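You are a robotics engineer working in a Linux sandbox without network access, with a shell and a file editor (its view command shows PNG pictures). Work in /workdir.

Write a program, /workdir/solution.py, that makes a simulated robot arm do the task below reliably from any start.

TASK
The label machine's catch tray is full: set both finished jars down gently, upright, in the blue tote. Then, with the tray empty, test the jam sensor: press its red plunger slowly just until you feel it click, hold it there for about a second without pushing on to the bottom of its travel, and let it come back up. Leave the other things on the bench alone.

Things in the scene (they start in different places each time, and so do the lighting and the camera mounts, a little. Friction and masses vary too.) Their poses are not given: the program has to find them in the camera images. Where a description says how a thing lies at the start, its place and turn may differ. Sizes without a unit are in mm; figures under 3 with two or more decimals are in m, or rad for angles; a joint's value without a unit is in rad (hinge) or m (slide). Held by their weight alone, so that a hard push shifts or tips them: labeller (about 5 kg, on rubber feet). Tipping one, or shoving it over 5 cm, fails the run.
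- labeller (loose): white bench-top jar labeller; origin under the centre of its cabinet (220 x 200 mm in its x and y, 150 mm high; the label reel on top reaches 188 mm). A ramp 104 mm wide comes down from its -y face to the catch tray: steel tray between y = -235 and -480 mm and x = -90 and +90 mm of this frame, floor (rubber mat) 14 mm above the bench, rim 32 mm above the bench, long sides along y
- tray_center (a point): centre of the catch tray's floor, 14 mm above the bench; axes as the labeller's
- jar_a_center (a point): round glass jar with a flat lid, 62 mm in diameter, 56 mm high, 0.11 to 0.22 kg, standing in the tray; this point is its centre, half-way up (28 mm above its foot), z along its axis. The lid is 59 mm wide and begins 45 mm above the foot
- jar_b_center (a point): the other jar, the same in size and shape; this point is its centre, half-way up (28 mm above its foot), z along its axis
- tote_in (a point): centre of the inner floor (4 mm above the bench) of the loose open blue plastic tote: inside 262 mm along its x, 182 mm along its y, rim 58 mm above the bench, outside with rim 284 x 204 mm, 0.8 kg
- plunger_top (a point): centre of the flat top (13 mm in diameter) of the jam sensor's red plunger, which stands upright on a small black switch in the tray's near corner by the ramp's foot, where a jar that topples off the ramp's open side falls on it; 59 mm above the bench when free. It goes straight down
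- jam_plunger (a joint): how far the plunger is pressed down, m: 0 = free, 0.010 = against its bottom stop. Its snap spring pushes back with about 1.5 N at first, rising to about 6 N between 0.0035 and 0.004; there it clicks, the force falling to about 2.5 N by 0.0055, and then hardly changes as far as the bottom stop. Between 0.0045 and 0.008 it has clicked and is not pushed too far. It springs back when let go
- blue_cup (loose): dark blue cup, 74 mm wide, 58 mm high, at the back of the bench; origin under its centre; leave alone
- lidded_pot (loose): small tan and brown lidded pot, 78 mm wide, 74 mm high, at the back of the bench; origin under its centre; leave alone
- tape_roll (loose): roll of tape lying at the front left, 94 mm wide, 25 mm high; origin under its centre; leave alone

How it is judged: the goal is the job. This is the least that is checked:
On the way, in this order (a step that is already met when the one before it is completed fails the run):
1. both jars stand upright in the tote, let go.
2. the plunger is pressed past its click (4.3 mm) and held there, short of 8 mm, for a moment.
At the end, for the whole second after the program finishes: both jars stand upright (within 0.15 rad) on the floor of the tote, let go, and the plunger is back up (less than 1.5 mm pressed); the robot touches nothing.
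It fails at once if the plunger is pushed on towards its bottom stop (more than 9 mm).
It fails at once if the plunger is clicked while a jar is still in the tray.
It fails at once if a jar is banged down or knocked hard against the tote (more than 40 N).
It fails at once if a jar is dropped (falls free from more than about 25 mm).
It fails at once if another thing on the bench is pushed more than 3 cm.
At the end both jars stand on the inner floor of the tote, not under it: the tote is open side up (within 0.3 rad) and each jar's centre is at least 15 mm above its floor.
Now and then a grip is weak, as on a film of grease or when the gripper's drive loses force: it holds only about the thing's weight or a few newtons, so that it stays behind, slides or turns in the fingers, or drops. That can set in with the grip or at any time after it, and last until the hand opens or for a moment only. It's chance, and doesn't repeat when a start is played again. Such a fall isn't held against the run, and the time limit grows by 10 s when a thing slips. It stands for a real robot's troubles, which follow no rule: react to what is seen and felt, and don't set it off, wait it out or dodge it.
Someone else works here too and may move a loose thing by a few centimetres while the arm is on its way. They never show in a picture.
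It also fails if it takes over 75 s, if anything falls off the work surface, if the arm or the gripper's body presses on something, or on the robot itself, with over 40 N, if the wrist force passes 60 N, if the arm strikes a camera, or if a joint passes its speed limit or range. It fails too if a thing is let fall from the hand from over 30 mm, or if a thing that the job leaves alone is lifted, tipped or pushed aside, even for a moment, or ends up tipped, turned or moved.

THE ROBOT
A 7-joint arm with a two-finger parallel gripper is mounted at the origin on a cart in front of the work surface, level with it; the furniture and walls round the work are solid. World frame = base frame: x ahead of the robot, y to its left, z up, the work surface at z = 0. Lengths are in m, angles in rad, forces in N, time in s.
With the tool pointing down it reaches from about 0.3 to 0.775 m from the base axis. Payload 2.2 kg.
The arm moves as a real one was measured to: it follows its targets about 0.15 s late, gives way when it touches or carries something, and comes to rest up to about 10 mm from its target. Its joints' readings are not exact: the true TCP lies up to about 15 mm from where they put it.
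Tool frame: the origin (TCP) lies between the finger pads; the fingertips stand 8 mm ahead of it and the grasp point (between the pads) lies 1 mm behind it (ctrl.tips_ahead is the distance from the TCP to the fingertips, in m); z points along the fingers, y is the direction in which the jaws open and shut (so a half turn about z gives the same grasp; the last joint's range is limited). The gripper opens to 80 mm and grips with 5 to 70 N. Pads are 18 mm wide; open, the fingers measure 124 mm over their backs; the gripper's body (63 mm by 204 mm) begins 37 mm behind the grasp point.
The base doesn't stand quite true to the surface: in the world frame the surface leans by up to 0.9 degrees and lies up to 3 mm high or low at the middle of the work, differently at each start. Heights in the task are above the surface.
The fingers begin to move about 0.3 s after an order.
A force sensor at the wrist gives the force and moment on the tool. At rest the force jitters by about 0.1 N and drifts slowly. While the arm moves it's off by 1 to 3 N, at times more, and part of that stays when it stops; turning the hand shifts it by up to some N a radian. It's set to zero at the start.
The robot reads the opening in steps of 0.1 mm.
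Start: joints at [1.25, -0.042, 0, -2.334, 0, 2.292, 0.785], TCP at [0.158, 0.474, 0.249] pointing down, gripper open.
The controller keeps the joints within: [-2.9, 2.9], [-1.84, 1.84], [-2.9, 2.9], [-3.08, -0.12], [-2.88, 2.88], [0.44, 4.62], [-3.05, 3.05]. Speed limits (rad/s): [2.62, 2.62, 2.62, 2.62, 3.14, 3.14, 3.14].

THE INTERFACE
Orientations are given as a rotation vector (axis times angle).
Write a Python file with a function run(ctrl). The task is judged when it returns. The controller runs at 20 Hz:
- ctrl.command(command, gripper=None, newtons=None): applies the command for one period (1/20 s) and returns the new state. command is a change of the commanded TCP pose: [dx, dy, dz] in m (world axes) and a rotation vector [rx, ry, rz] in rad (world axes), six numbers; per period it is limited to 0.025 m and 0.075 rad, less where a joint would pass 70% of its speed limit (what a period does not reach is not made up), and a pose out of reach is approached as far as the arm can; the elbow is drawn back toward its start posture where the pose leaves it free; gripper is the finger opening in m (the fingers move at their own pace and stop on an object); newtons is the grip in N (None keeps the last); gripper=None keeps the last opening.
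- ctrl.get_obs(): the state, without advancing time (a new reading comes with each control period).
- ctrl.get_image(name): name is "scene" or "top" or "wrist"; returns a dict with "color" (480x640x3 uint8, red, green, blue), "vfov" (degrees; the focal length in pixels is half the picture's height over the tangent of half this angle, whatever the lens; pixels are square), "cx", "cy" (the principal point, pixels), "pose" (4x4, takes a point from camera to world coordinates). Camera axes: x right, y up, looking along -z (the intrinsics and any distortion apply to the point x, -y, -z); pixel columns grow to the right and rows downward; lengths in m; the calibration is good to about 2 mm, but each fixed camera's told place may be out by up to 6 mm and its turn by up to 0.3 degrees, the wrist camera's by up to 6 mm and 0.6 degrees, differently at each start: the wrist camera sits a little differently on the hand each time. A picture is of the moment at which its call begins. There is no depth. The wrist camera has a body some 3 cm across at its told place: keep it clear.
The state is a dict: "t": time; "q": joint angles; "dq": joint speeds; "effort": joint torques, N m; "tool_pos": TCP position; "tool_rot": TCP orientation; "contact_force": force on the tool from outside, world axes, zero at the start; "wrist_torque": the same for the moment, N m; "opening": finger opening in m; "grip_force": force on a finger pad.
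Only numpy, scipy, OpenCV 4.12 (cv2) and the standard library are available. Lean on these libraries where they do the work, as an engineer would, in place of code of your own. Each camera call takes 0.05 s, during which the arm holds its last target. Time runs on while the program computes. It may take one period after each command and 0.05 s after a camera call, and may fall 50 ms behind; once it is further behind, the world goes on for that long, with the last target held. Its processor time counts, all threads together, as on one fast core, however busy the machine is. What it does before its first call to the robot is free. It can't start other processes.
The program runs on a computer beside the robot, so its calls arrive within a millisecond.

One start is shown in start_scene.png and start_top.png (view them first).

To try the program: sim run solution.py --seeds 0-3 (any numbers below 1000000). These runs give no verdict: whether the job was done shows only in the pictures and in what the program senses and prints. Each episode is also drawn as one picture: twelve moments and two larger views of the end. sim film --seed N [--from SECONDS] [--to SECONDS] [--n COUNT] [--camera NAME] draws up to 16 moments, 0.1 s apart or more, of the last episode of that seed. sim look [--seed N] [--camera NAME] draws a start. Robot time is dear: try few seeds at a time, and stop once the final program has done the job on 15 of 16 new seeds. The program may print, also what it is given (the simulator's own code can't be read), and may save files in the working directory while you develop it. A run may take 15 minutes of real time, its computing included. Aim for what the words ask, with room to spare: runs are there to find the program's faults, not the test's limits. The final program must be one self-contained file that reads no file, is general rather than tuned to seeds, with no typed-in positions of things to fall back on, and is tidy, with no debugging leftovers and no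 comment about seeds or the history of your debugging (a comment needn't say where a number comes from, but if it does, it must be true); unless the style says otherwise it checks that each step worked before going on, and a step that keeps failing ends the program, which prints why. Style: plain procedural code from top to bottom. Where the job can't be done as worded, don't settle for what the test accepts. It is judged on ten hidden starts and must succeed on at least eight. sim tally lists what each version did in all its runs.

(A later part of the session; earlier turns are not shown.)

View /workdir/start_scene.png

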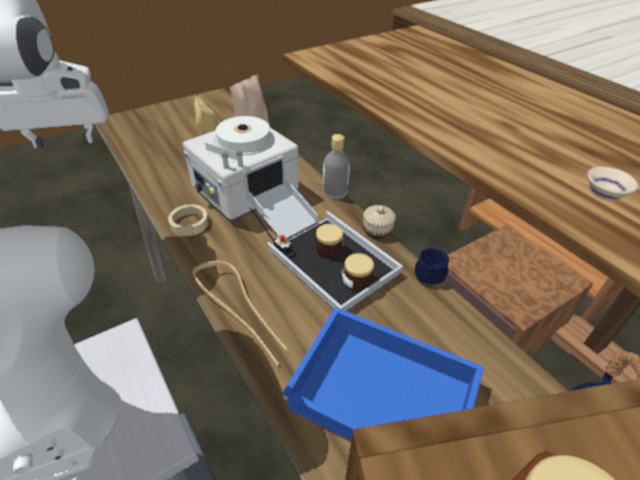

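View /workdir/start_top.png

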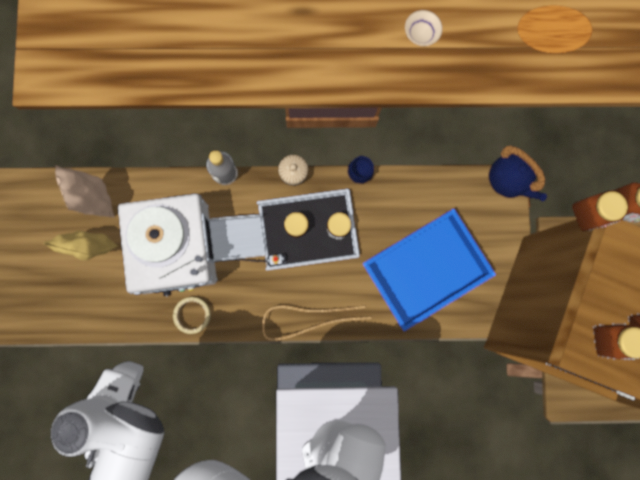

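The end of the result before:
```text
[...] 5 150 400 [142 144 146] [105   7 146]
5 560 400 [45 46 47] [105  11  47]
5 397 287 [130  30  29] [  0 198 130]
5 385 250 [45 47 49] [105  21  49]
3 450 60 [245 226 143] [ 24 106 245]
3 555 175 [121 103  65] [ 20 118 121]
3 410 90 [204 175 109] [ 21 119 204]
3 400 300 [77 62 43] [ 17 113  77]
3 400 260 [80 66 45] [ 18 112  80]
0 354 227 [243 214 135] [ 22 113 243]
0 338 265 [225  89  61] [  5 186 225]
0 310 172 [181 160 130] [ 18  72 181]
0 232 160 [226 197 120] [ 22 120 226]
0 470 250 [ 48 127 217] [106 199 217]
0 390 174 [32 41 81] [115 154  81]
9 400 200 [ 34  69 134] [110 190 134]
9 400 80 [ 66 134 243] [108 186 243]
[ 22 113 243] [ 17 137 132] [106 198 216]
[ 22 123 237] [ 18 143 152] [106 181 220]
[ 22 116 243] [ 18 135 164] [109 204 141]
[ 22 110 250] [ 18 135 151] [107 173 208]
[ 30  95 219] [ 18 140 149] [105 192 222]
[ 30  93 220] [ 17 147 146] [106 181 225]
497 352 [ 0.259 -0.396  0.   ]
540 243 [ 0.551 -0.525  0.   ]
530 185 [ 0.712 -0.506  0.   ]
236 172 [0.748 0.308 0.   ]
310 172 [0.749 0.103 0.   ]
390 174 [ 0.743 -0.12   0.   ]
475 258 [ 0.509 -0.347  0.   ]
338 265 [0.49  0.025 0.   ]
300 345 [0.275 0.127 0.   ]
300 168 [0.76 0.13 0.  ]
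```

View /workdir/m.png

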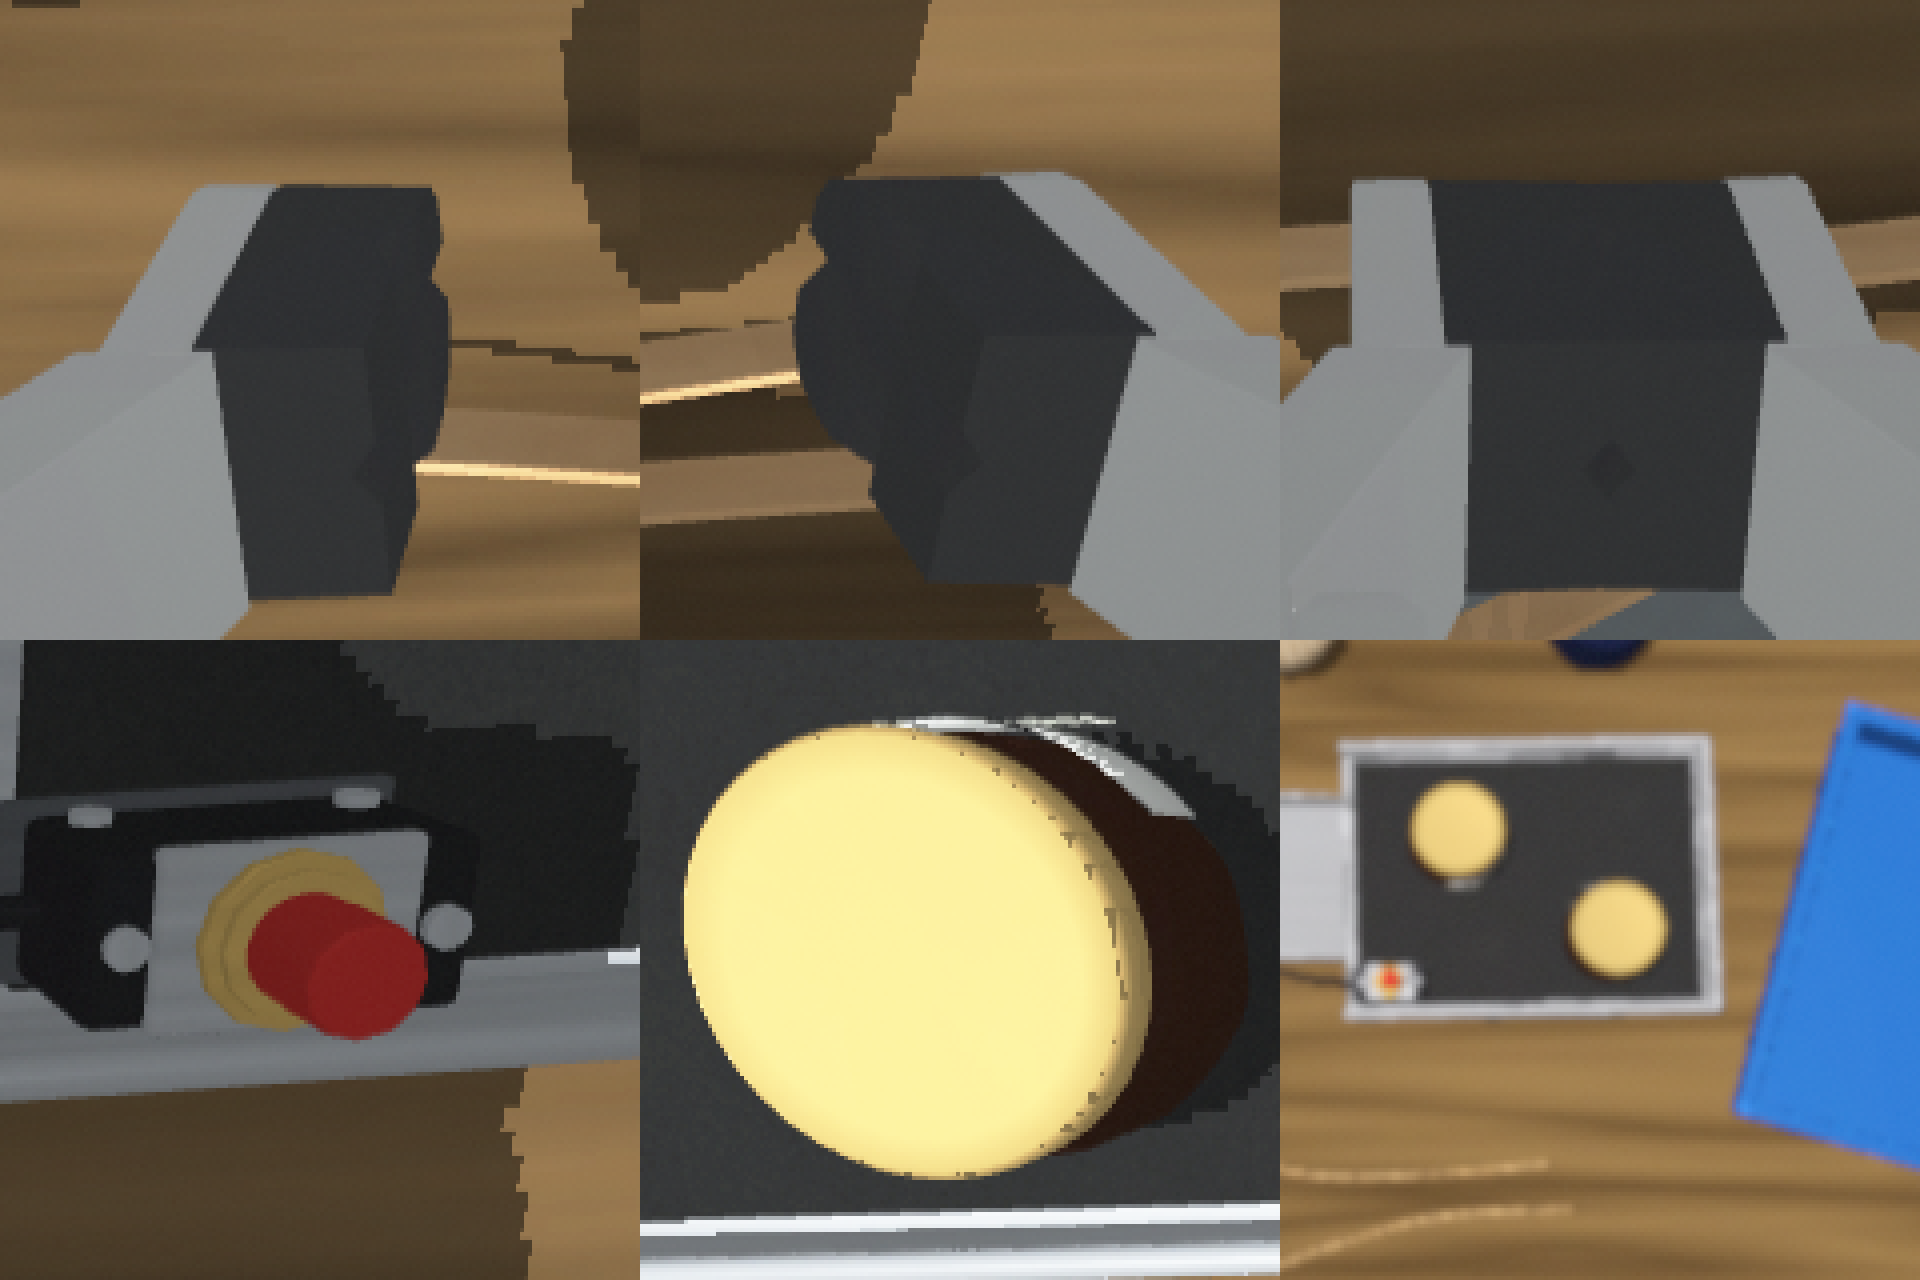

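```bash
cd /workdir; for s in $(seq 6 35); do sim look --seed $s --camera top >/dev/null; done; for s in 1 2 3 4 5 6; do sim look --seed $s --camera wrist >/dev/null; done; python3 -c "
import cv2,numpy as np
im=[cv2.imread(f'pics/look_{i}.png')[130:370,190:590] for i in range(8,38)]
cv2.imwrite('m.png',np.vstack([np.hstack(im[i:i+5]) for i in range(0,30,5)]))
im=[cv2.imread(f'pics/look_{i}.png') for i in range(38,44)]
cv2.imwrite('m2.png',np.vstack([np.hstack(im[i:i+3]) for i in range(0,6,3)]))"
```

View /workdir/m.png

View /workdir/m2.png

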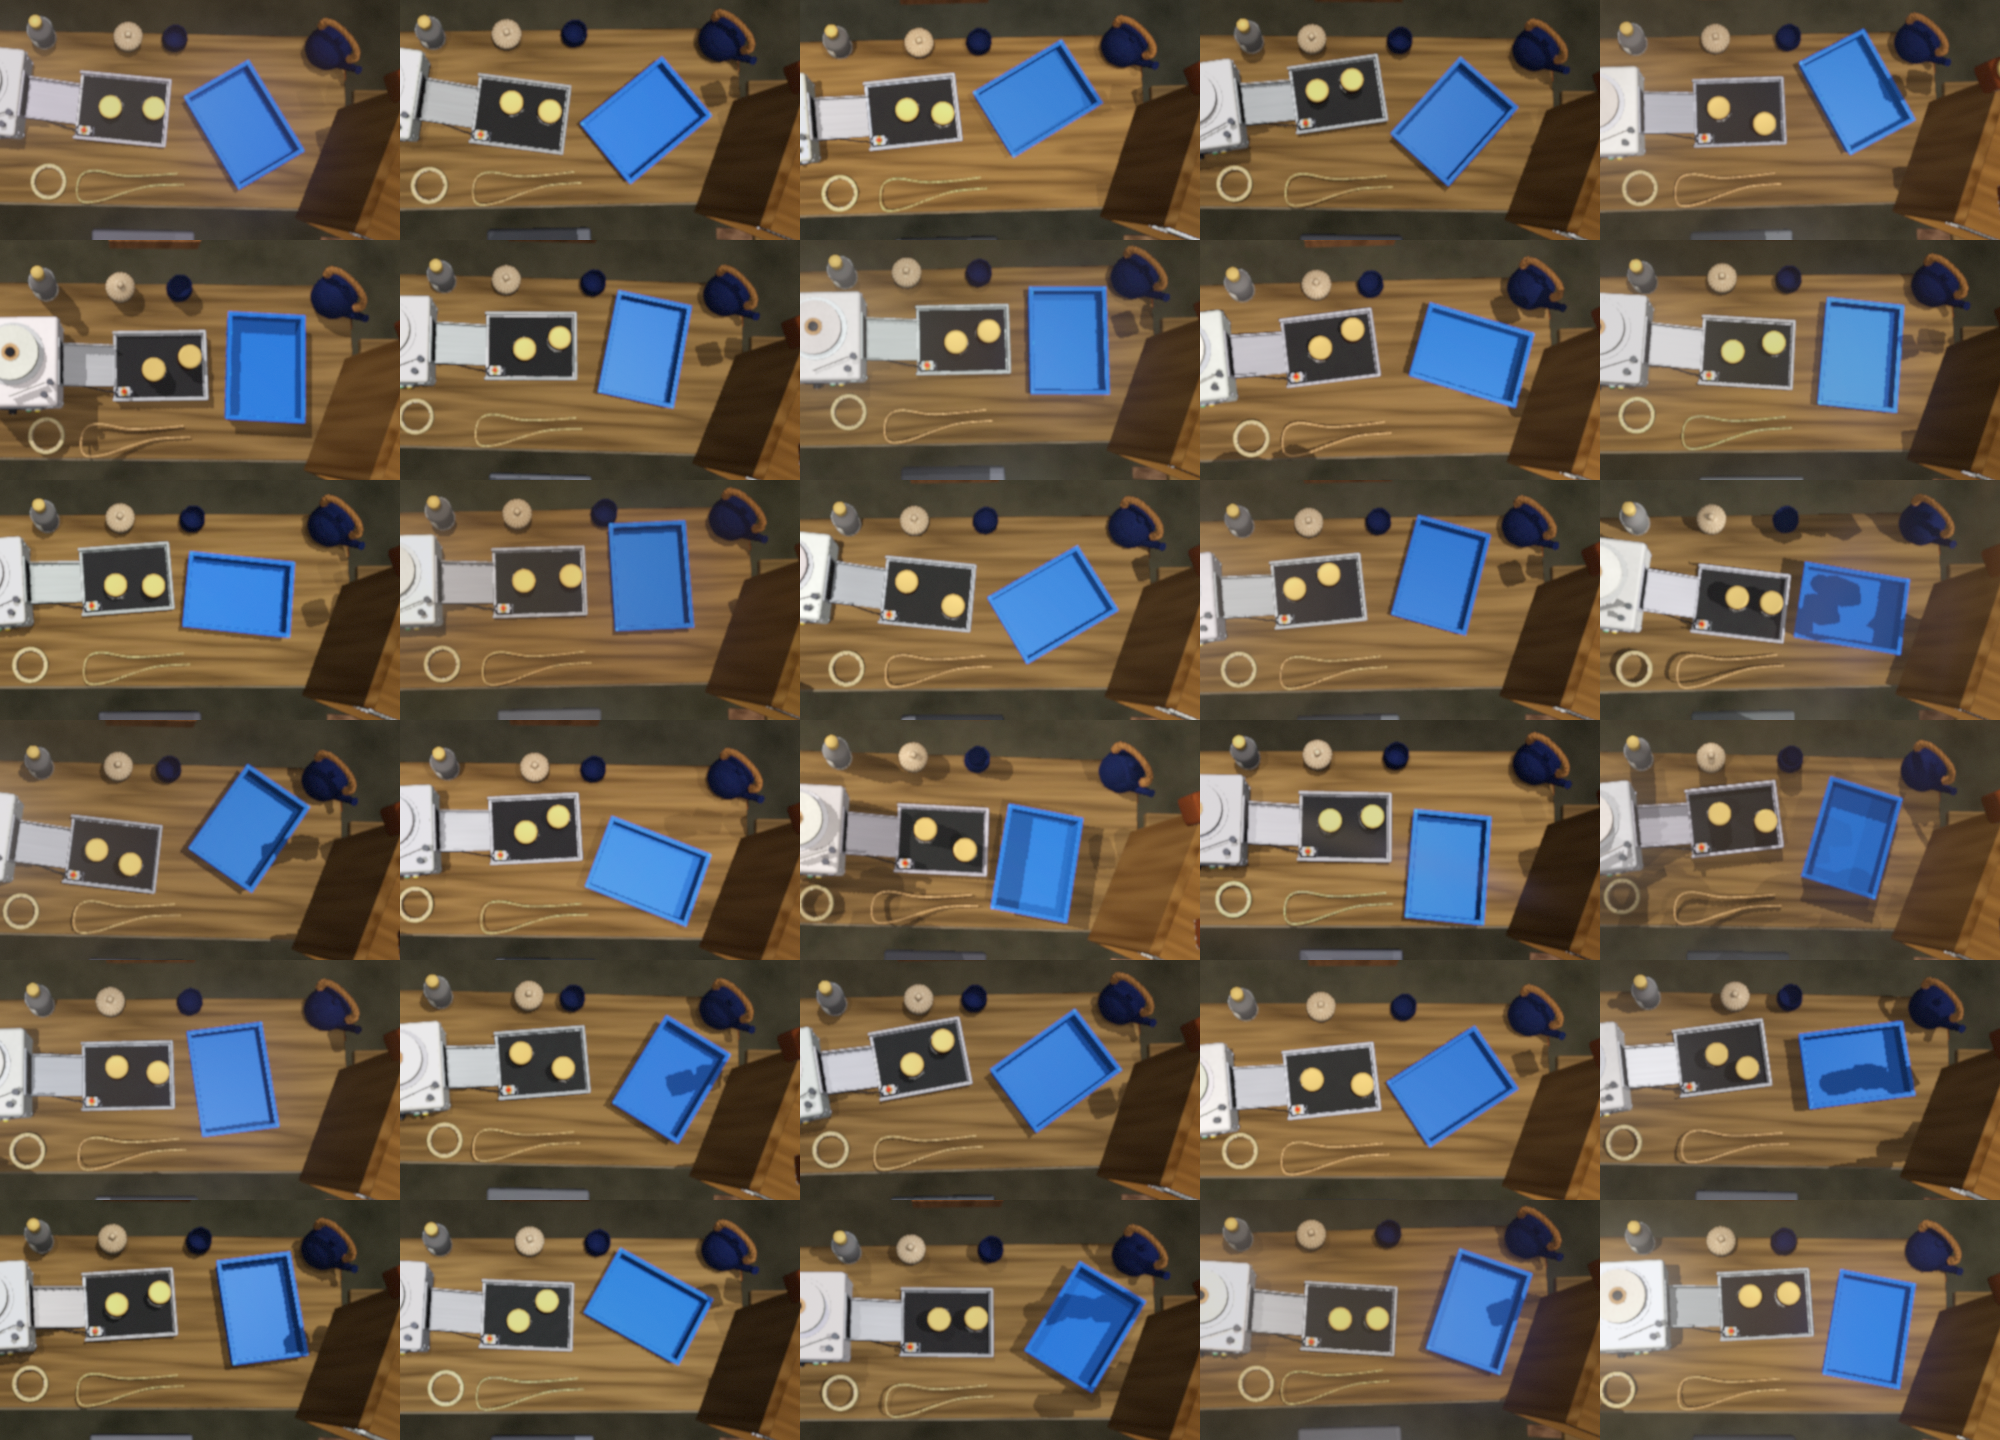

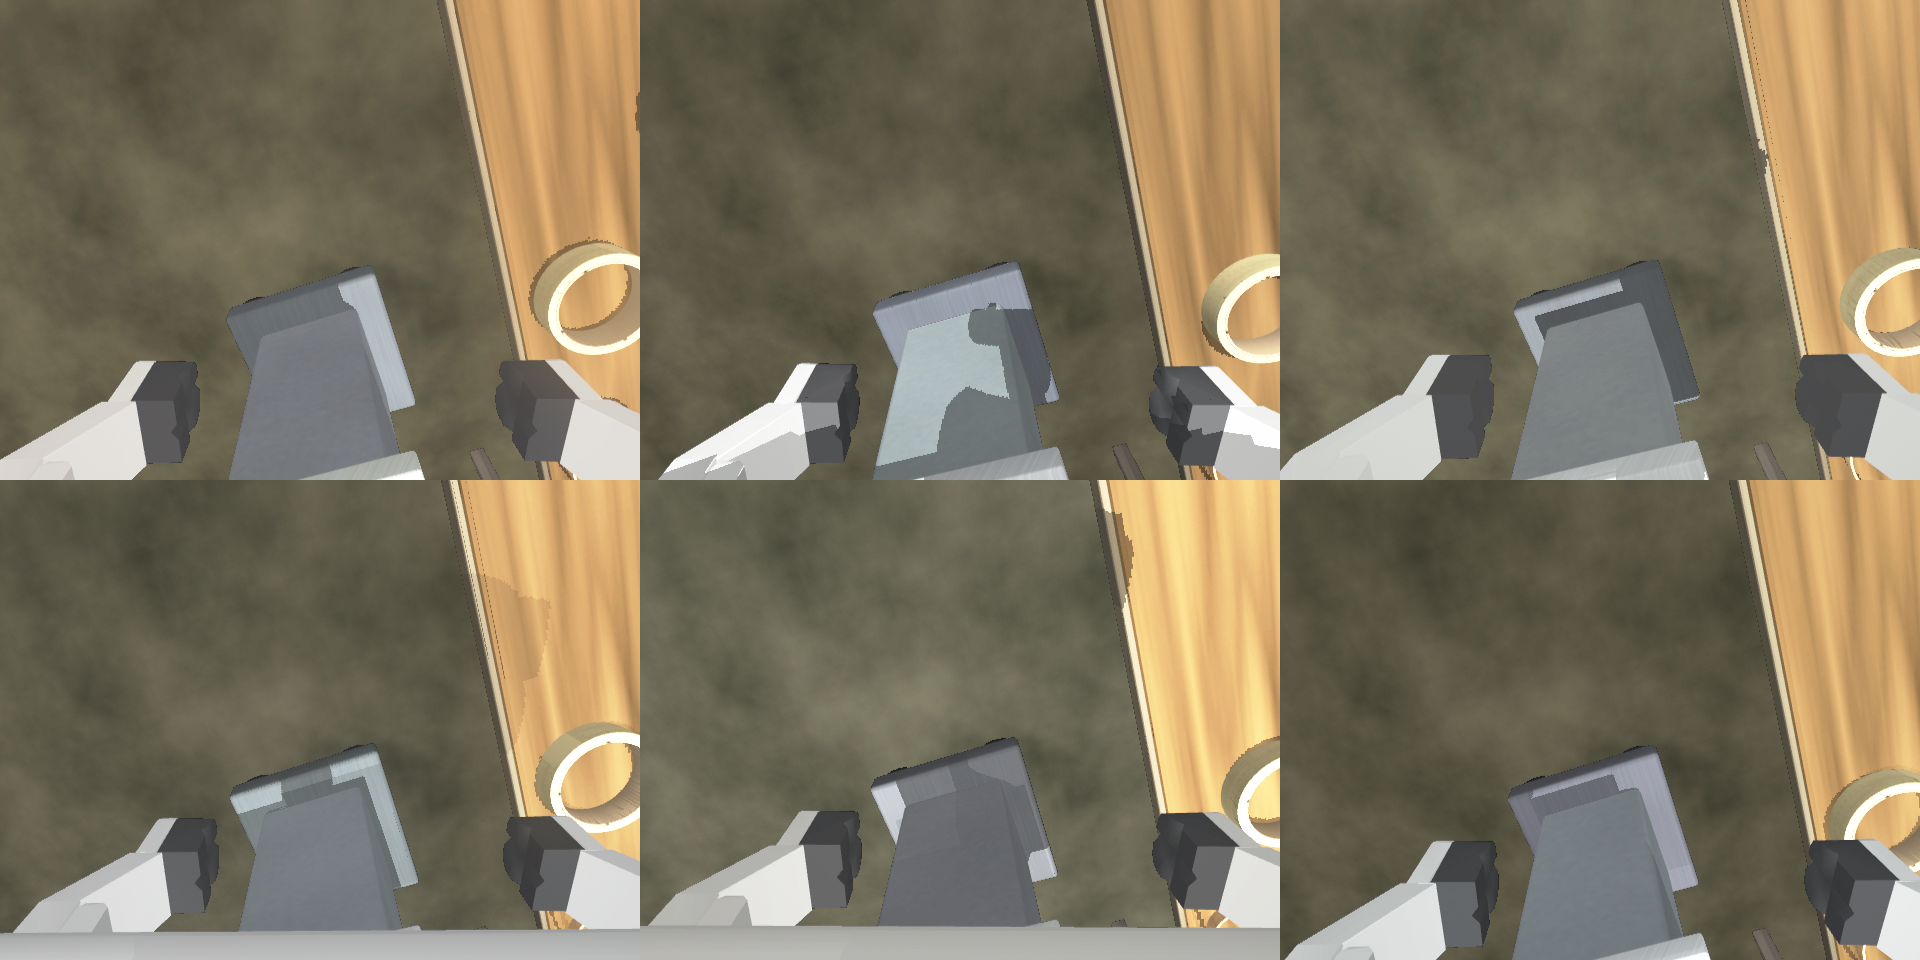

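```bash
cd /workdir; cat > t1.py <<'E'
import cv2,numpy as np,pickle
out=[]
for i in list(range(1,7))+list(range(8,38)):
    a=cv2.imread(f'pics/look_{i}.png')[:,:,::-1]
    h=cv2.cvtColor(a.astype(np.float32)/255,cv2.COLOR_RGB2HSV)
    w=h[285:300,330:400].reshape(-1,3)
    m=((h[...,0]>39)&(h[...,0]<75)&(h[...,1]>.25)&(h[...,2]>.55)).astype(np.uint8)
    m[:190]=0;m[290:]=0;m[:,:270]=0;m[:,420:]=0
    m=cv2.erode(m,np.ones((7,7)))
    l=h[m>0]
    b=h[(h[...,0]>195)&(h[...,0]<225)&(h[...,1]>.5)]
    print(i,'wood',np.percentile(w,[50,98],axis=0).round(2).ravel(),'lid',len(l),np.percentile(l,[10,50],axis=0).round(2).ravel())
E
python3 t1.py
```

```text
1 wood [35.12  0.52  0.62 36.3   0.54  0.65] lid 390 [43.74  0.44  0.93 43.89  0.45  0.95]
2 wood [34.7   0.56  0.58 35.71  0.58  0.63] lid 380 [43.45  0.48  0.93 43.83  0.48  0.93]
3 wood [34.74  0.54  0.61 35.86  0.57  0.65] lid 370 [43.39  0.46  0.93 43.78  0.46  0.95]
4 wood [33.8   0.53  0.56 34.94  0.55  0.6 ] lid 353 [43.33  0.43  0.95 43.49  0.44  0.97]
5 wood [ 35.58   0.54   0.62 330.09   0.56   0.67] lid 382 [57.18  0.37  0.86 59.28  0.38  0.86]
6 wood [34.09  0.57  0.6  35.22  0.59  0.65] lid 364 [60.    0.35  0.86 60.    0.36  0.86]
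8 wood [32.57  0.49  0.57 34.52  0.53  0.62] lid 361 [56.67  0.33  0.84 57.46  0.34  0.84]
9 wood [ 34.39   0.55   0.56 213.61   0.58   0.61] lid 384 [51.16  0.39  0.89 52.9   0.4   0.9 ]
10 wood [34.29  0.57  0.64 35.51  0.6   0.68] lid 382 [57.36  0.37  0.89 60.67  0.39  0.89]
11 wood [34.5   0.56  0.55 35.7   0.59  0.6 ] lid 344 [57.21  0.39  0.86 57.91  0.39  0.86]
12 wood [33.08  0.53  0.55 34.29  0.55  0.6 ] lid 327 [42.39  0.46  0.9  42.78  0.46  0.93]
13 wood [ 33.33   0.52   0.43 330.2    0.56   0.73] lid 379 [42.86  0.47  0.87 43.02  0.47  0.88]
14 wood [35.    0.55  0.56 36.16  0.58  0.6 ] lid 354 [52.75  0.38  0.89 54.61  0.39  0.89]
15 wood [34.52  0.52  0.55 36.    0.53  0.6 ] lid 377 [44.15  0.44  0.92 44.3   0.44  0.94]
16 wood [33.98  0.54  0.61 35.    0.56  0.64] lid 365 [42.55  0.46  0.91 43.09  0.47  0.92]
17 wood [34.29  0.53  0.59 35.71  0.55  0.64] lid 379 [58.28  0.33  0.84 58.4   0.34  0.84]
18 wood [35.12  0.55  0.59 36.28  0.57  0.64] lid 366 [53.48  0.39  0.89 55.28  0.4   0.89]
19 wood [32.66  0.55  0.54 33.95  0.57  0.58] lid 349 [45.98  0.46  0.87 47.43  0.47  0.87]
20 wood [34.4   0.54  0.58 35.53  0.56  0.64] lid 364 [43.64  0.45  0.94 43.78  0.46  0.95]
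21 wood [33.85  0.53  0.57 35.12  0.55  0.62] lid 346 [43.18  0.43  0.92 43.64  0.45  0.94]
22 wood [ 33.75   0.44   0.55 348.     0.6    0.75] lid 365 [43.27  0.46  0.87 43.43  0.46  0.89]
23 wood [ 34.05   0.52   0.58 320.2    0.53   0.63] lid 356 [45.    0.44  0.88 45.74  0.44  0.88]
24 wood [ 34.29   0.55   0.65 224.37   0.68   0.91] lid 370 [52.9   0.38  0.89 55.28  0.39  0.9 ]
25 wood [ 34.07   0.55   0.59 270.25   0.73   0.89] lid 367 [43.01  0.47  0.94 43.16  0.47  0.95]
26 wood [ 34.5    0.54   0.62 218.73   0.65   0.77] lid 372 [56.57  0.31  0.85 57.39  0.32  0.86]
27 wood [ 32.81   0.51   0.52 222.14   0.55   0.62] lid 344 [42.62  0.46  0.89 43.02  0.47  0.89]
28 wood [ 33.8    0.5    0.58 225.56   0.62   0.88] lid 360 [43.69  0.42  0.91 44.49  0.44  0.92]
29 wood [34.94  0.55  0.56 36.14  0.58  0.61] lid 355 [44.37  0.45  0.92 45.42  0.46  0.92]
30 wood [34.52  0.53  0.55 35.7   0.56  0.6 ] lid 361 [48.12  0.4   0.91 49.89  0.41  0.91]
31 wood [34.48  0.54  0.61 35.58  0.56  0.64] lid 370 [43.01  0.46  0.94 43.54  0.47  0.95]
32 wood [33.95  0.53  0.55 35.34  0.55  0.59] lid 343 [42.77  0.46  0.85 43.03  0.46  0.86]
33 wood [35.38  0.56  0.55 36.59  0.58  0.6 ] lid 344 [58.6   0.36  0.87 61.43  0.37  0.88]
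34 wood [36.    0.52  0.62 36.92  0.56  0.65] lid 374 [58.36  0.33  0.86 58.48  0.35  0.87]
35 wood [ 35.38   0.52   0.58 330.     0.54   0.69] lid 363 [47.74  0.42  0.87 48.39  0.43  0.87]
36 wood [33.24  0.54  0.55 35.25  0.55  0.59] lid 369 [53.93  0.41  0.84 54.67  0.42  0.84]
37 wood [34.07  0.5   0.62 35.71  0.53  0.65] lid 364 [43.49  0.44  0.92 43.74  0.45  0.93]
```

```bash
cd /workdir; cat > solution.py <<'E'
"""Move two jars from the labeller's tray into the tote, then click the jam sensor."""
import cv2
import numpy as np
from scipy.optimize import least_squares
from scipy.spatial.transform import Rotation

cv2.setNumThreads(1)

# Sizes in m, heights above the bench.
JAR_RADIUS, JAR_HEIGHT = 0.031, 0.056
LID_RADIUS, LID_DEPTH = 0.0295, 0.011
TRAY_FLOOR = 0.014
TOTE_FLOOR, TOTE_RIM = 0.004, 0.058
TOTE_INSIDE = np.array([0.131, 0.091])      # half sizes
TOTE_OUTSIDE = np.array([0.142, 0.102])
PLUNGER_RADIUS, PLUNGER_TOP = 0.0065, 0.059
OPEN, PAD_HALF_WIDTH = 0.080, 0.009

DT = 0.05
LAG = 3                  # periods by which the arm trails its target
HOME_YAW = np.pi / 2     # jaws across the bench, wrist camera on the labeller's side
GRASP_HEIGHT = 0.034     # TCP above the foot of the jar
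CARRY_HEIGHT = 0.078     # foot of a carried jar
GRIP = 35.0
UP = np.array([0.0, 0.0, 1.0])

arm = {}                 # target last sent, recent references, tracking trim, camera correction


class StepFailed(Exception):
    """A step could not be done; the message says why."""


# ---------------------------------------------------------------- motion

def pointing_down(yaw):
    return Rotation.from_euler("xz", [np.pi, yaw])


def start_arm(ctrl):
    obs = ctrl.get_obs()
    pos, rot = np.array(obs["tool_pos"]), Rotation.from_rotvec(obs["tool_rot"])
    arm.update(sent=(pos, rot), refs=[(pos, rot)] * (LAG + 1), trim=np.zeros(6),
               camera_shift=np.zeros(3))


def step(ctrl, pos=None, rot=None, gain=0.15, gripper=None, newtons=None):
    """Run one period towards a pose; an integrator trims away the arm's sag and friction."""
    pos = arm["refs"][-1][0] if pos is None else np.array(pos)
    rot = arm["refs"][-1][1] if rot is None else rot
    arm["refs"] = arm["refs"][1:] + [(pos, rot)]
    sent_pos, sent_rot = arm["sent"]
    move_by = pos + arm["trim"][:3] - sent_pos
    turn_by = (Rotation.from_rotvec(arm["trim"][3:]) * rot * sent_rot.inv()).as_rotvec()
    move_by *= min(1.0, 0.024 / (np.linalg.norm(move_by) + 1e-12))
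    turn_by *= min(1.0, 0.070 / (np.linalg.norm(turn_by) + 1e-12))
    obs = ctrl.command(np.r_[move_by, turn_by], gripper, newtons)
    arm["sent"] = (sent_pos + move_by, Rotation.from_rotvec(turn_by) * sent_rot)

    due_pos, due_rot = arm["refs"][0]
    error = np.r_[due_pos - obs["tool_pos"],
                  (due_rot * Rotation.from_rotvec(obs["tool_rot"]).inv()).as_rotvec()]
    limit = np.repeat([0.004, 0.02], 3)
    arm["trim"] = np.clip(arm["trim"] + gain * np.clip(error, -limit, limit), -4 * limit, 4 * limit)
    return obs


def wait(ctrl, seconds, **options):
    for _ in range(round(seconds / DT)):
        obs = step(ctrl, **options)
    return obs


def path(goal, rot=None, speed=0.2):
    """Poses, one a period, of a smooth straight move from the present reference."""
    pos0, rot0 = arm["refs"][-1]
    turn = np.zeros(3) if rot is None else (rot * rot0.inv()).as_rotvec()
    length = np.linalg.norm(goal - pos0)
    count = int(max(length / speed, np.sqrt(length / 0.15), np.linalg.norm(turn) / 0.7) / DT) + 2
    for share in (1 - np.cos(np.linspace(0, np.pi, count + 1)[1:])) / 2:
        yield pos0 + share * (goal - pos0), Rotation.from_rotvec(share * turn) * rot0


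def move(ctrl, goal, rot=None, speed=0.2):
    for pos, turned in path(goal, rot, speed):
        step(ctrl, pos, turned)


def settle(ctrl, tolerance=0.001, timeout=1.0):
    wait(ctrl, LAG * DT)
    for _ in range(round(timeout / DT)):
        obs = step(ctrl)
        if np.linalg.norm(obs["tool_pos"] - arm["refs"][-1][0]) < tolerance:
            break


def mean_force(ctrl, periods=4):
    return np.mean([step(ctrl, gain=0)["contact_force"] for _ in range(periods)], axis=0)


def here():
    return arm["refs"][-1][0].copy()


def at_height(point, z):
    return np.array([point[0], point[1], z])


# ---------------------------------------------------------------- vision

def look(ctrl, name):
    image = ctrl.get_image(name)
    pose = np.array(image["pose"])
    origin = pose[:3, 3] + (pose[:3, :3] @ arm["camera_shift"] if name == "wrist" else 0)
    return {"hsv": cv2.cvtColor(image["color"].astype(np.float32) / 255, cv2.COLOR_RGB2HSV),
            "axes": pose[:3, :3] * [1, -1, -1], "origin": origin,
            "focal": image["color"].shape[0] / 2 / np.tan(np.radians(image["vfov"]) / 2),
            "centre": np.array([image["cx"], image["cy"]])}


def project(view, points):
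    local = (np.asarray(points) - view["origin"]) @ view["axes"]
    return view["centre"] + view["focal"] * local[..., :2] / local[..., 2:]


def on_plane(view, pixels, z):
    flat = (np.asarray(pixels, float) - view["centre"]) / view["focal"]
    rays = np.concatenate([flat, np.ones_like(flat[..., :1])], axis=-1) @ view["axes"].T
    return view["origin"] + rays * (z - view["origin"][2]) / rays[..., 2:]


def lid_mask(view):
    return cv2.inRange(view["hsv"], (38.5, 0.22, 0.25), (75, 0.7, 1))


def tote_mask(view):
    return cv2.inRange(view["hsv"], (198, 0.45, 0.2), (226, 1, 1))


def red_mask(view):
    return (cv2.inRange(view["hsv"], (0, 0.5, 0.3), (18, 1, 1))
            | cv2.inRange(view["hsv"], (345, 0.5, 0.3), (360, 1, 1)))


def outlines(mask, clean=3):
    """Outer contours of a mask's blobs, largest first."""
    kernel = np.ones((clean, clean), np.uint8)
    mask = cv2.morphologyEx(cv2.morphologyEx(mask, cv2.MORPH_OPEN, kernel), cv2.MORPH_CLOSE, kernel)
    contours, _ = cv2.findContours(mask, cv2.RETR_EXTERNAL, cv2.CHAIN_APPROX_NONE)
    return [c[:, 0] for c in sorted(contours, key=cv2.contourArea, reverse=True) if len(c) > 5]


def off_border(view, pixels):
    rows, columns = view["hsv"].shape[:2]
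    return pixels[np.all((pixels > 2) & (pixels < [columns - 3, rows - 3]), axis=1)]


def outline_gaps(view, pixels, model):
    """Signed distance, in pixels, from edge pixels to the silhouette of a convex model."""
    corners = project(view, model)
    corners = corners[cv2.convexHull(corners.astype(np.float32), returnPoints=False)[:, 0]]
    sides = np.roll(corners, -1, axis=0) - corners
    normals = sides[:, ::-1] * [1, -1] / np.linalg.norm(sides, axis=1, keepdims=True)
    return (pixels @ normals.T - np.sum(corners * normals, axis=1)).max(axis=1) + 0.5


def fit_outline(view, pixels, model, guess, spread):
    """Pose near a guess whose silhouette fits the edge pixels, and the share of them that it fits."""
    pixels = pixels[::len(pixels) // 120 + 1]

    def residuals(offset, scale):
        gaps = outline_gaps(view, pixels, model(guess + offset * spread))
        return np.r_[np.sign(gaps) * np.sqrt(np.log1p((gaps / scale) ** 2)), offset]

    offset = np.zeros(len(guess))
    for scale in (6.0, 1.5):
        offset = least_squares(residuals, offset, args=(scale,), method="lm", max_nfev=40, ftol=1e-4).x
    pose = guess + offset * spread
    return pose, np.mean(np.abs(outline_gaps(view, pixels, model(pose))) < 2.5)


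def cylinder(radius, *heights):
    angles = np.linspace(0, 2 * np.pi, 36, endpoint=False)
    return np.array([[radius * np.cos(a), radius * np.sin(a), z] for z in heights for a in angles])


LID_SHAPE = cylinder(LID_RADIUS, -0.001, -LID_DEPTH)
PLUNGER_SHAPE = cylinder(PLUNGER_RADIUS, 0, -0.011)


def find_discs(view, mask, shape, radius, z, z_spread, clean):
    """Top centres of the round things of one size that stand at about height z."""
    found = []
    for contour in outlines(mask, clean)[:15]:
        flat = on_plane(view, contour, z)[:, :2].astype(np.float32)
        centre, size = cv2.minEnclosingCircle(flat)
        edge = off_border(view, contour)
        if not 0.7 < size / radius < 1.8 or cv2.contourArea(flat) < 1.5 * radius ** 2 \
                or len(edge) < 0.6 * len(contour):
            continue
        top, share = fit_outline(view, edge, lambda p: shape + p, at_height(centre, z),
                                 np.array([0.03, 0.03, z_spread]))
        if share > 0.65 and abs(top[2] - z) < 0.03:
            found.append(top)
    return found


def find_lids(view, z, z_spread):
    return find_discs(view, lid_mask(view), LID_SHAPE, LID_RADIUS, z, z_spread, 3)


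def nearest(points, to, within):
    points = [p for p in points if np.linalg.norm(p[:2] - to[:2]) < within]
    return min(points, key=lambda p: np.linalg.norm(p[:2] - to[:2]), default=None)


def turn2(angle):
    return np.array([[np.cos(angle), -np.sin(angle)], [np.sin(angle), np.cos(angle)]])


def tote_shape(pose, bench):
    corners = np.array([[1, 1], [1, -1], [-1, -1], [-1, 1]])
    levels = [(TOTE_OUTSIDE, TOTE_RIM), (TOTE_OUTSIDE, TOTE_RIM - 0.005), (TOTE_INSIDE + 0.003, 0)]
    return np.vstack([np.c_[pose[:2] + corners * half @ turn2(pose[2]).T, np.full(4, bench + z)]
                      for half, z in levels])


def find_tote(view):
    """The tote's x, y and turn, from a picture that shows it whole."""
    for contour in outlines(tote_mask(view))[:1]:
        centre, size, angle = cv2.minAreaRect(on_plane(view, contour, TOTE_RIM)[:, :2].astype(np.float32))
        guess = np.array([*centre, np.radians(angle + 90 * (size[0] < size[1]))])
        pose, share = fit_outline(view, contour, lambda p: tote_shape(p, 0), guess, np.array([0.03, 0.03, 0.3]))
        if share > 0.6:
            return pose
    raise StepFailed("the tote is not in sight")


def track_tote(view, guess, bench, spread):
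    """Update the tote's pose from the parts of its outline that nothing hides."""
    mask = tote_mask(view)
    edge = np.vstack([np.zeros((0, 2), int)] + [c for c in outlines(mask)[:4] if len(c) > 60])
    edge = off_border(view, edge)
    wood = cv2.dilate(cv2.inRange(view["hsv"], (20, 0.35, 0.1), (38, 0.8, 1)), np.ones((7, 7), np.uint8))
    lids = cv2.dilate(cv2.erode(lid_mask(view), np.ones((5, 5), np.uint8)), np.ones((25, 25), np.uint8))
    edge = edge[(wood & ~lids)[edge[:, 1], edge[:, 0]] > 0]
    if len(edge) < 40:
        return guess
    pose, share = fit_outline(view, edge, lambda p: tote_shape(p, bench), guess,
                              np.array([spread, spread, 5 * spread]))
    return pose if share > 0.6 else guess


def find_jars_and_plunger(view):
    """Rough places, from above, of the two lids on the dark mat and of the plunger beside them."""
    ring = cylinder(JAR_RADIUS + 0.012, 0)
    lids = []
    for lid in find_lids(view, TRAY_FLOOR + JAR_HEIGHT, 0.001):
        columns, rows = np.clip(project(view, lid + ring).round().astype(int), 0, [639, 479]).T
        if np.linalg.norm(lid[:2]) < 0.8 and np.percentile(view["hsv"][rows, columns, 2], 40) < 0.45:
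            lids.append(lid)
    if len(lids) != 2:
        raise StepFailed(f"{len(lids)} jars are in sight instead of 2")
    middle = np.mean(lids, axis=0)
    red = red_mask(view) & cv2.inRange(view["hsv"], (0, 0, 0.55), (360, 1, 1))
    _, _, stats, centres = cv2.connectedComponentsWithStats(red)
    spots = [on_plane(view, c, PLUNGER_TOP) for s, c in zip(stats[1:], centres[1:]) if 4 <= s[4] < 80]
    plunger = nearest(spots, middle, 0.25)
    if plunger is None:
        raise StepFailed("the plunger is not in sight")
    return lids, plunger


def calibrate_wrist_camera(ctrl, views):
    """Correct the wrist camera's place from the fingertips: the grey that stays in every view."""
    grey = np.bitwise_and.reduce([cv2.inRange(v["hsv"], (0, 0, 0), (360, 0.2, 1)) for v in views])
    grey = cv2.morphologyEx(grey, cv2.MORPH_OPEN, np.ones((5, 5), np.uint8)) > 0
    obs, view = ctrl.get_obs(), look(ctrl, "wrist")
    tips = obs["tool_pos"] + Rotation.from_rotvec(obs["tool_rot"]).apply(
        [[PAD_HALF_WIDTH, side * obs["opening"] / 2, ctrl.tips_ahead] for side in (-1, 1)])
    seen = []
    for (column, row), inward in zip(project(view, tips).round().astype(int), (1, -1)):
        window = grey[row - 45:row + 60, column - 70:column + 71][:, ::inward]
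        _, labels, stats, _ = cv2.connectedComponentsWithStats(window.astype(np.uint8))
        if len(stats) < 2:
            raise StepFailed("the fingertips are not in the wrist camera's sight")
        finger = labels == 1 + np.argmax(stats[1:, 4])
        top = np.argmax(finger.sum(axis=1) > 22)
        inner = np.flatnonzero(finger[top + 3]).max() + 0.5
        seen.append([column + inward * (inner - 70), row - 45 + top - 0.5])
    fit = least_squares(lambda s: (project(view, tips - view["axes"] * [1, -1, -1] @ s) - seen).ravel(), np.zeros(3))
    print("calib", seen, fit.x, fit.fun)
    if np.linalg.norm(fit.x) > 0.015 or np.abs(fit.fun).max() > 5:
        raise StepFailed("the fingertips are not where the wrist camera should see them")
    arm["camera_shift"] = fit.x


# ---------------------------------------------------------------- planning

def finger_points(yaw):
    """Corners of the open fingers round the TCP, seen from above."""
    return np.array([[x, y] for x in (-0.011, 0.011) for y in (-0.06, -0.04, 0.04, 0.06)]) @ turn2(yaw).T


def tote_local(tote, points):
    return (np.asarray(points)[..., :2] - tote[:2]) @ turn2(tote[2])


def wall_gap(tote, points):
    """Distance from points to the tote's nearest inner wall; negative outside."""
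    return (TOTE_INSIDE - np.abs(tote_local(tote, points))).min(axis=-1)


YAWS = HOME_YAW + np.radians(np.arange(-80, 81, 10))


def choose_grasp_yaw(lid, round_things, tote):
    """Turn of the hand that keeps the open fingers clear of the tote and of (centre, radius) things."""
    def score(yaw):
        fingers = lid[:2] + finger_points(yaw)
        gaps = [np.linalg.norm(fingers - centre[:2], axis=1).min() - radius for centre, radius in round_things]
        walls = wall_gap(tote, fingers)
        gaps.append(walls.min() if wall_gap(tote, lid) > 0 else -walls.max() - 0.011)
        return min(0.025, *gaps) - 0.005 * abs(yaw - HOME_YAW)
    return max(YAWS, key=score)


def choose_place(tote, placed, leave_room):
    """Spot in the tote and turn of the hand with the most room for the jar, fingers and hand."""
    grid = np.stack(np.meshgrid(np.arange(-0.08, 0.081, 0.005), np.arange(-0.04, 0.041, 0.005)), -1).reshape(-1, 2)
    if leave_room:
        grid = grid[np.abs(grid[:, 0]) > 0.054]
    spots = tote[:2] + grid @ turn2(tote[2]).T
    best = (-np.inf,)
    for yaw in YAWS:
        fingers = spots[:, None] + finger_points(yaw)
        body = spots[:, None] + np.array([[x, y] for x in (-0.032, 0.032) for y in (-0.102, 0.102)]) @ turn2(yaw).T
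        gaps = [wall_gap(tote, spots) - JAR_RADIUS, wall_gap(tote, fingers).min(axis=1)]
        # Furniture may stand right behind the tote, so the hand stays above it on that side.
        gaps.append(np.where(body[..., 1] < tote[1], wall_gap(tote, body) + 0.025, 1).min(axis=1))
        for lid in placed:
            gaps.append(np.linalg.norm(spots - lid[:2], axis=1) - 2 * JAR_RADIUS)
            gaps.append(np.linalg.norm(fingers - lid[:2], axis=2).min(axis=1) - JAR_RADIUS)
        scores = np.min(gaps, axis=0) - 0.003 * abs(yaw - HOME_YAW)
        scores -= 0.3 * np.maximum(np.linalg.norm(spots, axis=1) - 0.73, 0)
        if leave_room:
            scores -= 0.02 * (spots[:, 1] - tote[1])
        best = max(best, (scores.max(), tuple(spots[scores.argmax()]), yaw))
    print("place", best)
    return np.array(best[1]), best[2]


# ---------------------------------------------------------------- jars

def viewpoint(point, yaw, height):
    """TCP place from which the wrist camera sees a point well above the fingers in its picture."""
    return point + np.array([-0.025 * np.cos(yaw), -0.025 * np.sin(yaw), height])


def locate_lid(ctrl, guess):
    lid = nearest(find_lids(look(ctrl, "wrist"), guess[2], 0.02), guess, 0.07)
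    print("lid", lid, guess)
    if lid is None:
        raise StepFailed("the jar is not in the wrist camera's sight")
    return lid


def pick(ctrl, lid, yaw):
    move(ctrl, viewpoint(lid, yaw, 0.07), pointing_down(yaw))
    settle(ctrl, 0.003)
    lid = locate_lid(ctrl, lid)
    move(ctrl, lid + 0.025 * UP + (viewpoint(lid, yaw, 0) - lid) * 0)
    settle(ctrl)
    lid = locate_lid(ctrl, lid)
    move(ctrl, lid + 0.015 * UP)
    move(ctrl, lid + (GRASP_HEIGHT - JAR_HEIGHT) * UP, speed=0.06)
    settle(ctrl)
    obs = wait(ctrl, 0.8, gain=0, gripper=0.0, newtons=GRIP)
    print("grip", obs["opening"], obs["grip_force"], obs["contact_force"])
    return lid


def run(ctrl):
    np.set_printoptions(precision=4, suppress=True)
    start_arm(ctrl)
    top = look(ctrl, "top")
    lids, plunger = find_jars_and_plunger(top)
    tote = find_tote(top)
    print(lids, plunger, tote)
    lids.sort(key=lambda p: np.linalg.norm(p[:2] - tote[:2]))
    views = [look(ctrl, "wrist")]
    move(ctrl, at_height((here() + lids[0]) / 2, 0.27), speed=0.3)
    views.append(look(ctrl, "wrist"))
    move(ctrl, at_height(lids[0], 0.24), pointing_down(HOME_YAW), 0.3)
    views.append(look(ctrl, "wrist"))
    calibrate_wrist_camera(ctrl, views)
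    placed = []
    for i, rough in enumerate(lids):
        yaw = choose_grasp_yaw(rough, [(plunger, 0.022)] + [(p, JAR_RADIUS) for p in lids[i + 1:]], tote)
        lid = pick(ctrl, rough, yaw)
        shift = lid - rough
        bench = shift[2]
        z = bench + CARRY_HEIGHT + GRASP_HEIGHT
        move(ctrl, at_height(here(), z))
        look(ctrl, "wrist")
        tote = track_tote(look(ctrl, "top"), tote, 0, 0.02)
        near = tote + [*shift[:2], 0]
        spot, yaw = choose_place(near, placed, i == 0)
        move(ctrl, at_height(spot, z), pointing_down(yaw))
        settle(ctrl, 0.003)
        print("tote", tote, track_tote(look(ctrl, "top"), tote, 0, 0.02), near, track_tote(look(ctrl, "wrist"), near, bench, 0.01))
        move(ctrl, at_height(spot, bench + TOTE_FLOOR + GRASP_HEIGHT + 0.015), speed=0.1)
        wait(ctrl, 0.2)
        base = mean_force(ctrl)
        for k in range(60):
            obs = step(ctrl, here() - 0.001 * UP, gain=0)
            if obs["contact_force"][2] - base[2] > 3.5:
                break
        print("down", obs["tool_pos"][2] - (bench + TOTE_FLOOR + GRASP_HEIGHT), base)
        wait(ctrl, 0.7, gain=0, gripper=OPEN)
        move(ctrl, at_height(spot, bench + 0.13))
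        wait(ctrl, 0.2)
        placed.append(locate_lid(ctrl, at_height(spot, bench + TOTE_FLOOR + JAR_HEIGHT)))
    plunger = plunger + shift
    step(ctrl, gripper=0.0)
    for h in (0.07, 0.03):
        move(ctrl, plunger + h * UP, pointing_down(HOME_YAW))
        settle(ctrl)
        view = look(ctrl, "wrist")
        p2 = nearest(find_discs(view, red_mask(view), PLUNGER_SHAPE, PLUNGER_RADIUS, plunger[2], 0.001, 3), plunger, 0.07)
        print("plunger", plunger, p2)
        plunger = p2
    move(ctrl, plunger + (ctrl.tips_ahead + 0.005) * UP)
    settle(ctrl)
    base = mean_force(ctrl, 6)
    look(ctrl, "wrist")
    peak = 0
    for k in range(200):
        obs = step(ctrl, here() - 0.0002 * UP, gain=0)
        f = obs["contact_force"][2] - base[2]
        peak = max(peak, f)
        if peak > 4 and f < peak - 1 or f > 10:
            break
    wait(ctrl, 1.2, gain=0)
    look(ctrl, "wrist")
    for k in range(50):
        step(ctrl, here() + 0.0004 * UP, gain=0)
    look(ctrl, "wrist")
E
cat > wrap.txt <<'E'

_run = run
def run(ctrl):
    import pickle, time, traceback
    log=[]; ims=[]
    class W:
        tips_ahead=ctrl.tips_ahead
        def get_obs(s): return ctrl.get_obs()
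        def command(s,c,g=None,n=None):
            o=ctrl.command(c,g,n); log.append((o,np.array(c),g,arm['refs'][-1][0].copy(),arm['sent'][0]+c[:3])); return o
        def get_image(s,n):
            o=ctrl.get_obs(); im=ctrl.get_image(n); ims.append((n,o,im,arm['camera_shift'].copy())); return im
    try: _run(W())
    except Exception: print(traceback.format_exc())
    name='d/run_%d.pkl'%(time.time()*10%1e7)
    print('LOG',name)
    pickle.dump((log,ims),open(name,'wb'))
E
cat > t2.py <<'E'
import pickle,numpy as np,solution as s
r=pickle.load(open('d/p1.pkl','rb'))
class C:
    tips_ahead=.008
    def __init__(s,i): s.i=i
    def get_image(s,n): return r[s.i][2]
    def get_obs(s): return r[s.i][1]
s.start_arm(C(0))
t=s.look(C(0),'top'); print(s.find_jars_and_plunger(t)); T=s.find_tote(t); print(T)
print(s.track_tote(s.look(C(10),'top'),T+[.02,.02,0],0,.02))
s.calibrate_wrist_camera(C(5),[s.look(C(i),'wrist') for i in (2,3,5)])
print(s.track_tote(s.look(C(9),'wrist'),T,0,.02))
for i in (3,5,6,9):
    v=s.look(C(i),'wrist'); print(s.find_lids(v,.07,.02), s.find_discs(v,s.red_mask(v),s.PLUNGER_SHAPE,.0065,.059,.002,3))
s.choose_place(T,[],True)
E
python3 t2.py
```

```text
([array([ 0.51949972, -0.11933942,  0.0701258 ]), array([ 0.58493268, -0.01495354,  0.07012781])], array([0.48635306, 0.02931615, 0.059     ]))
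[ 0.50628105 -0.33063392  2.84923062]
[ 0.50526105 -0.33025639  2.84467265]
calib [[np.float64(218.5), np.float64(366.5)], [np.float64(524.5), np.float64(364.5)]] [-0.00251059  0.00525375 -0.00050907] [-5.42000083e-04 -9.08405957e-01  5.42364679e-04  9.09018561e-01]
[ 0.50842278 -0.33720122  2.86175037]
[array([ 0.59040884, -0.01901603,  0.07829183]), array([ 0.52617391, -0.12538172,  0.07548952])] [array([0.49028279, 0.02423379, 0.05952902])]
[array([ 0.58985697, -0.01837699,  0.07646854])] [array([0.49022815, 0.02597301, 0.0632505 ])]
[] [array([0.48641211, 0.03578532, 0.06524898])]
[array([ 0.51253308, -0.11579412,  0.07409638])] []
place (np.float64(0.02543236772448982), (np.float64(0.5618293202433382), np.float64(-0.33691007835896103)), np.float64(2.0943951023931953))
```

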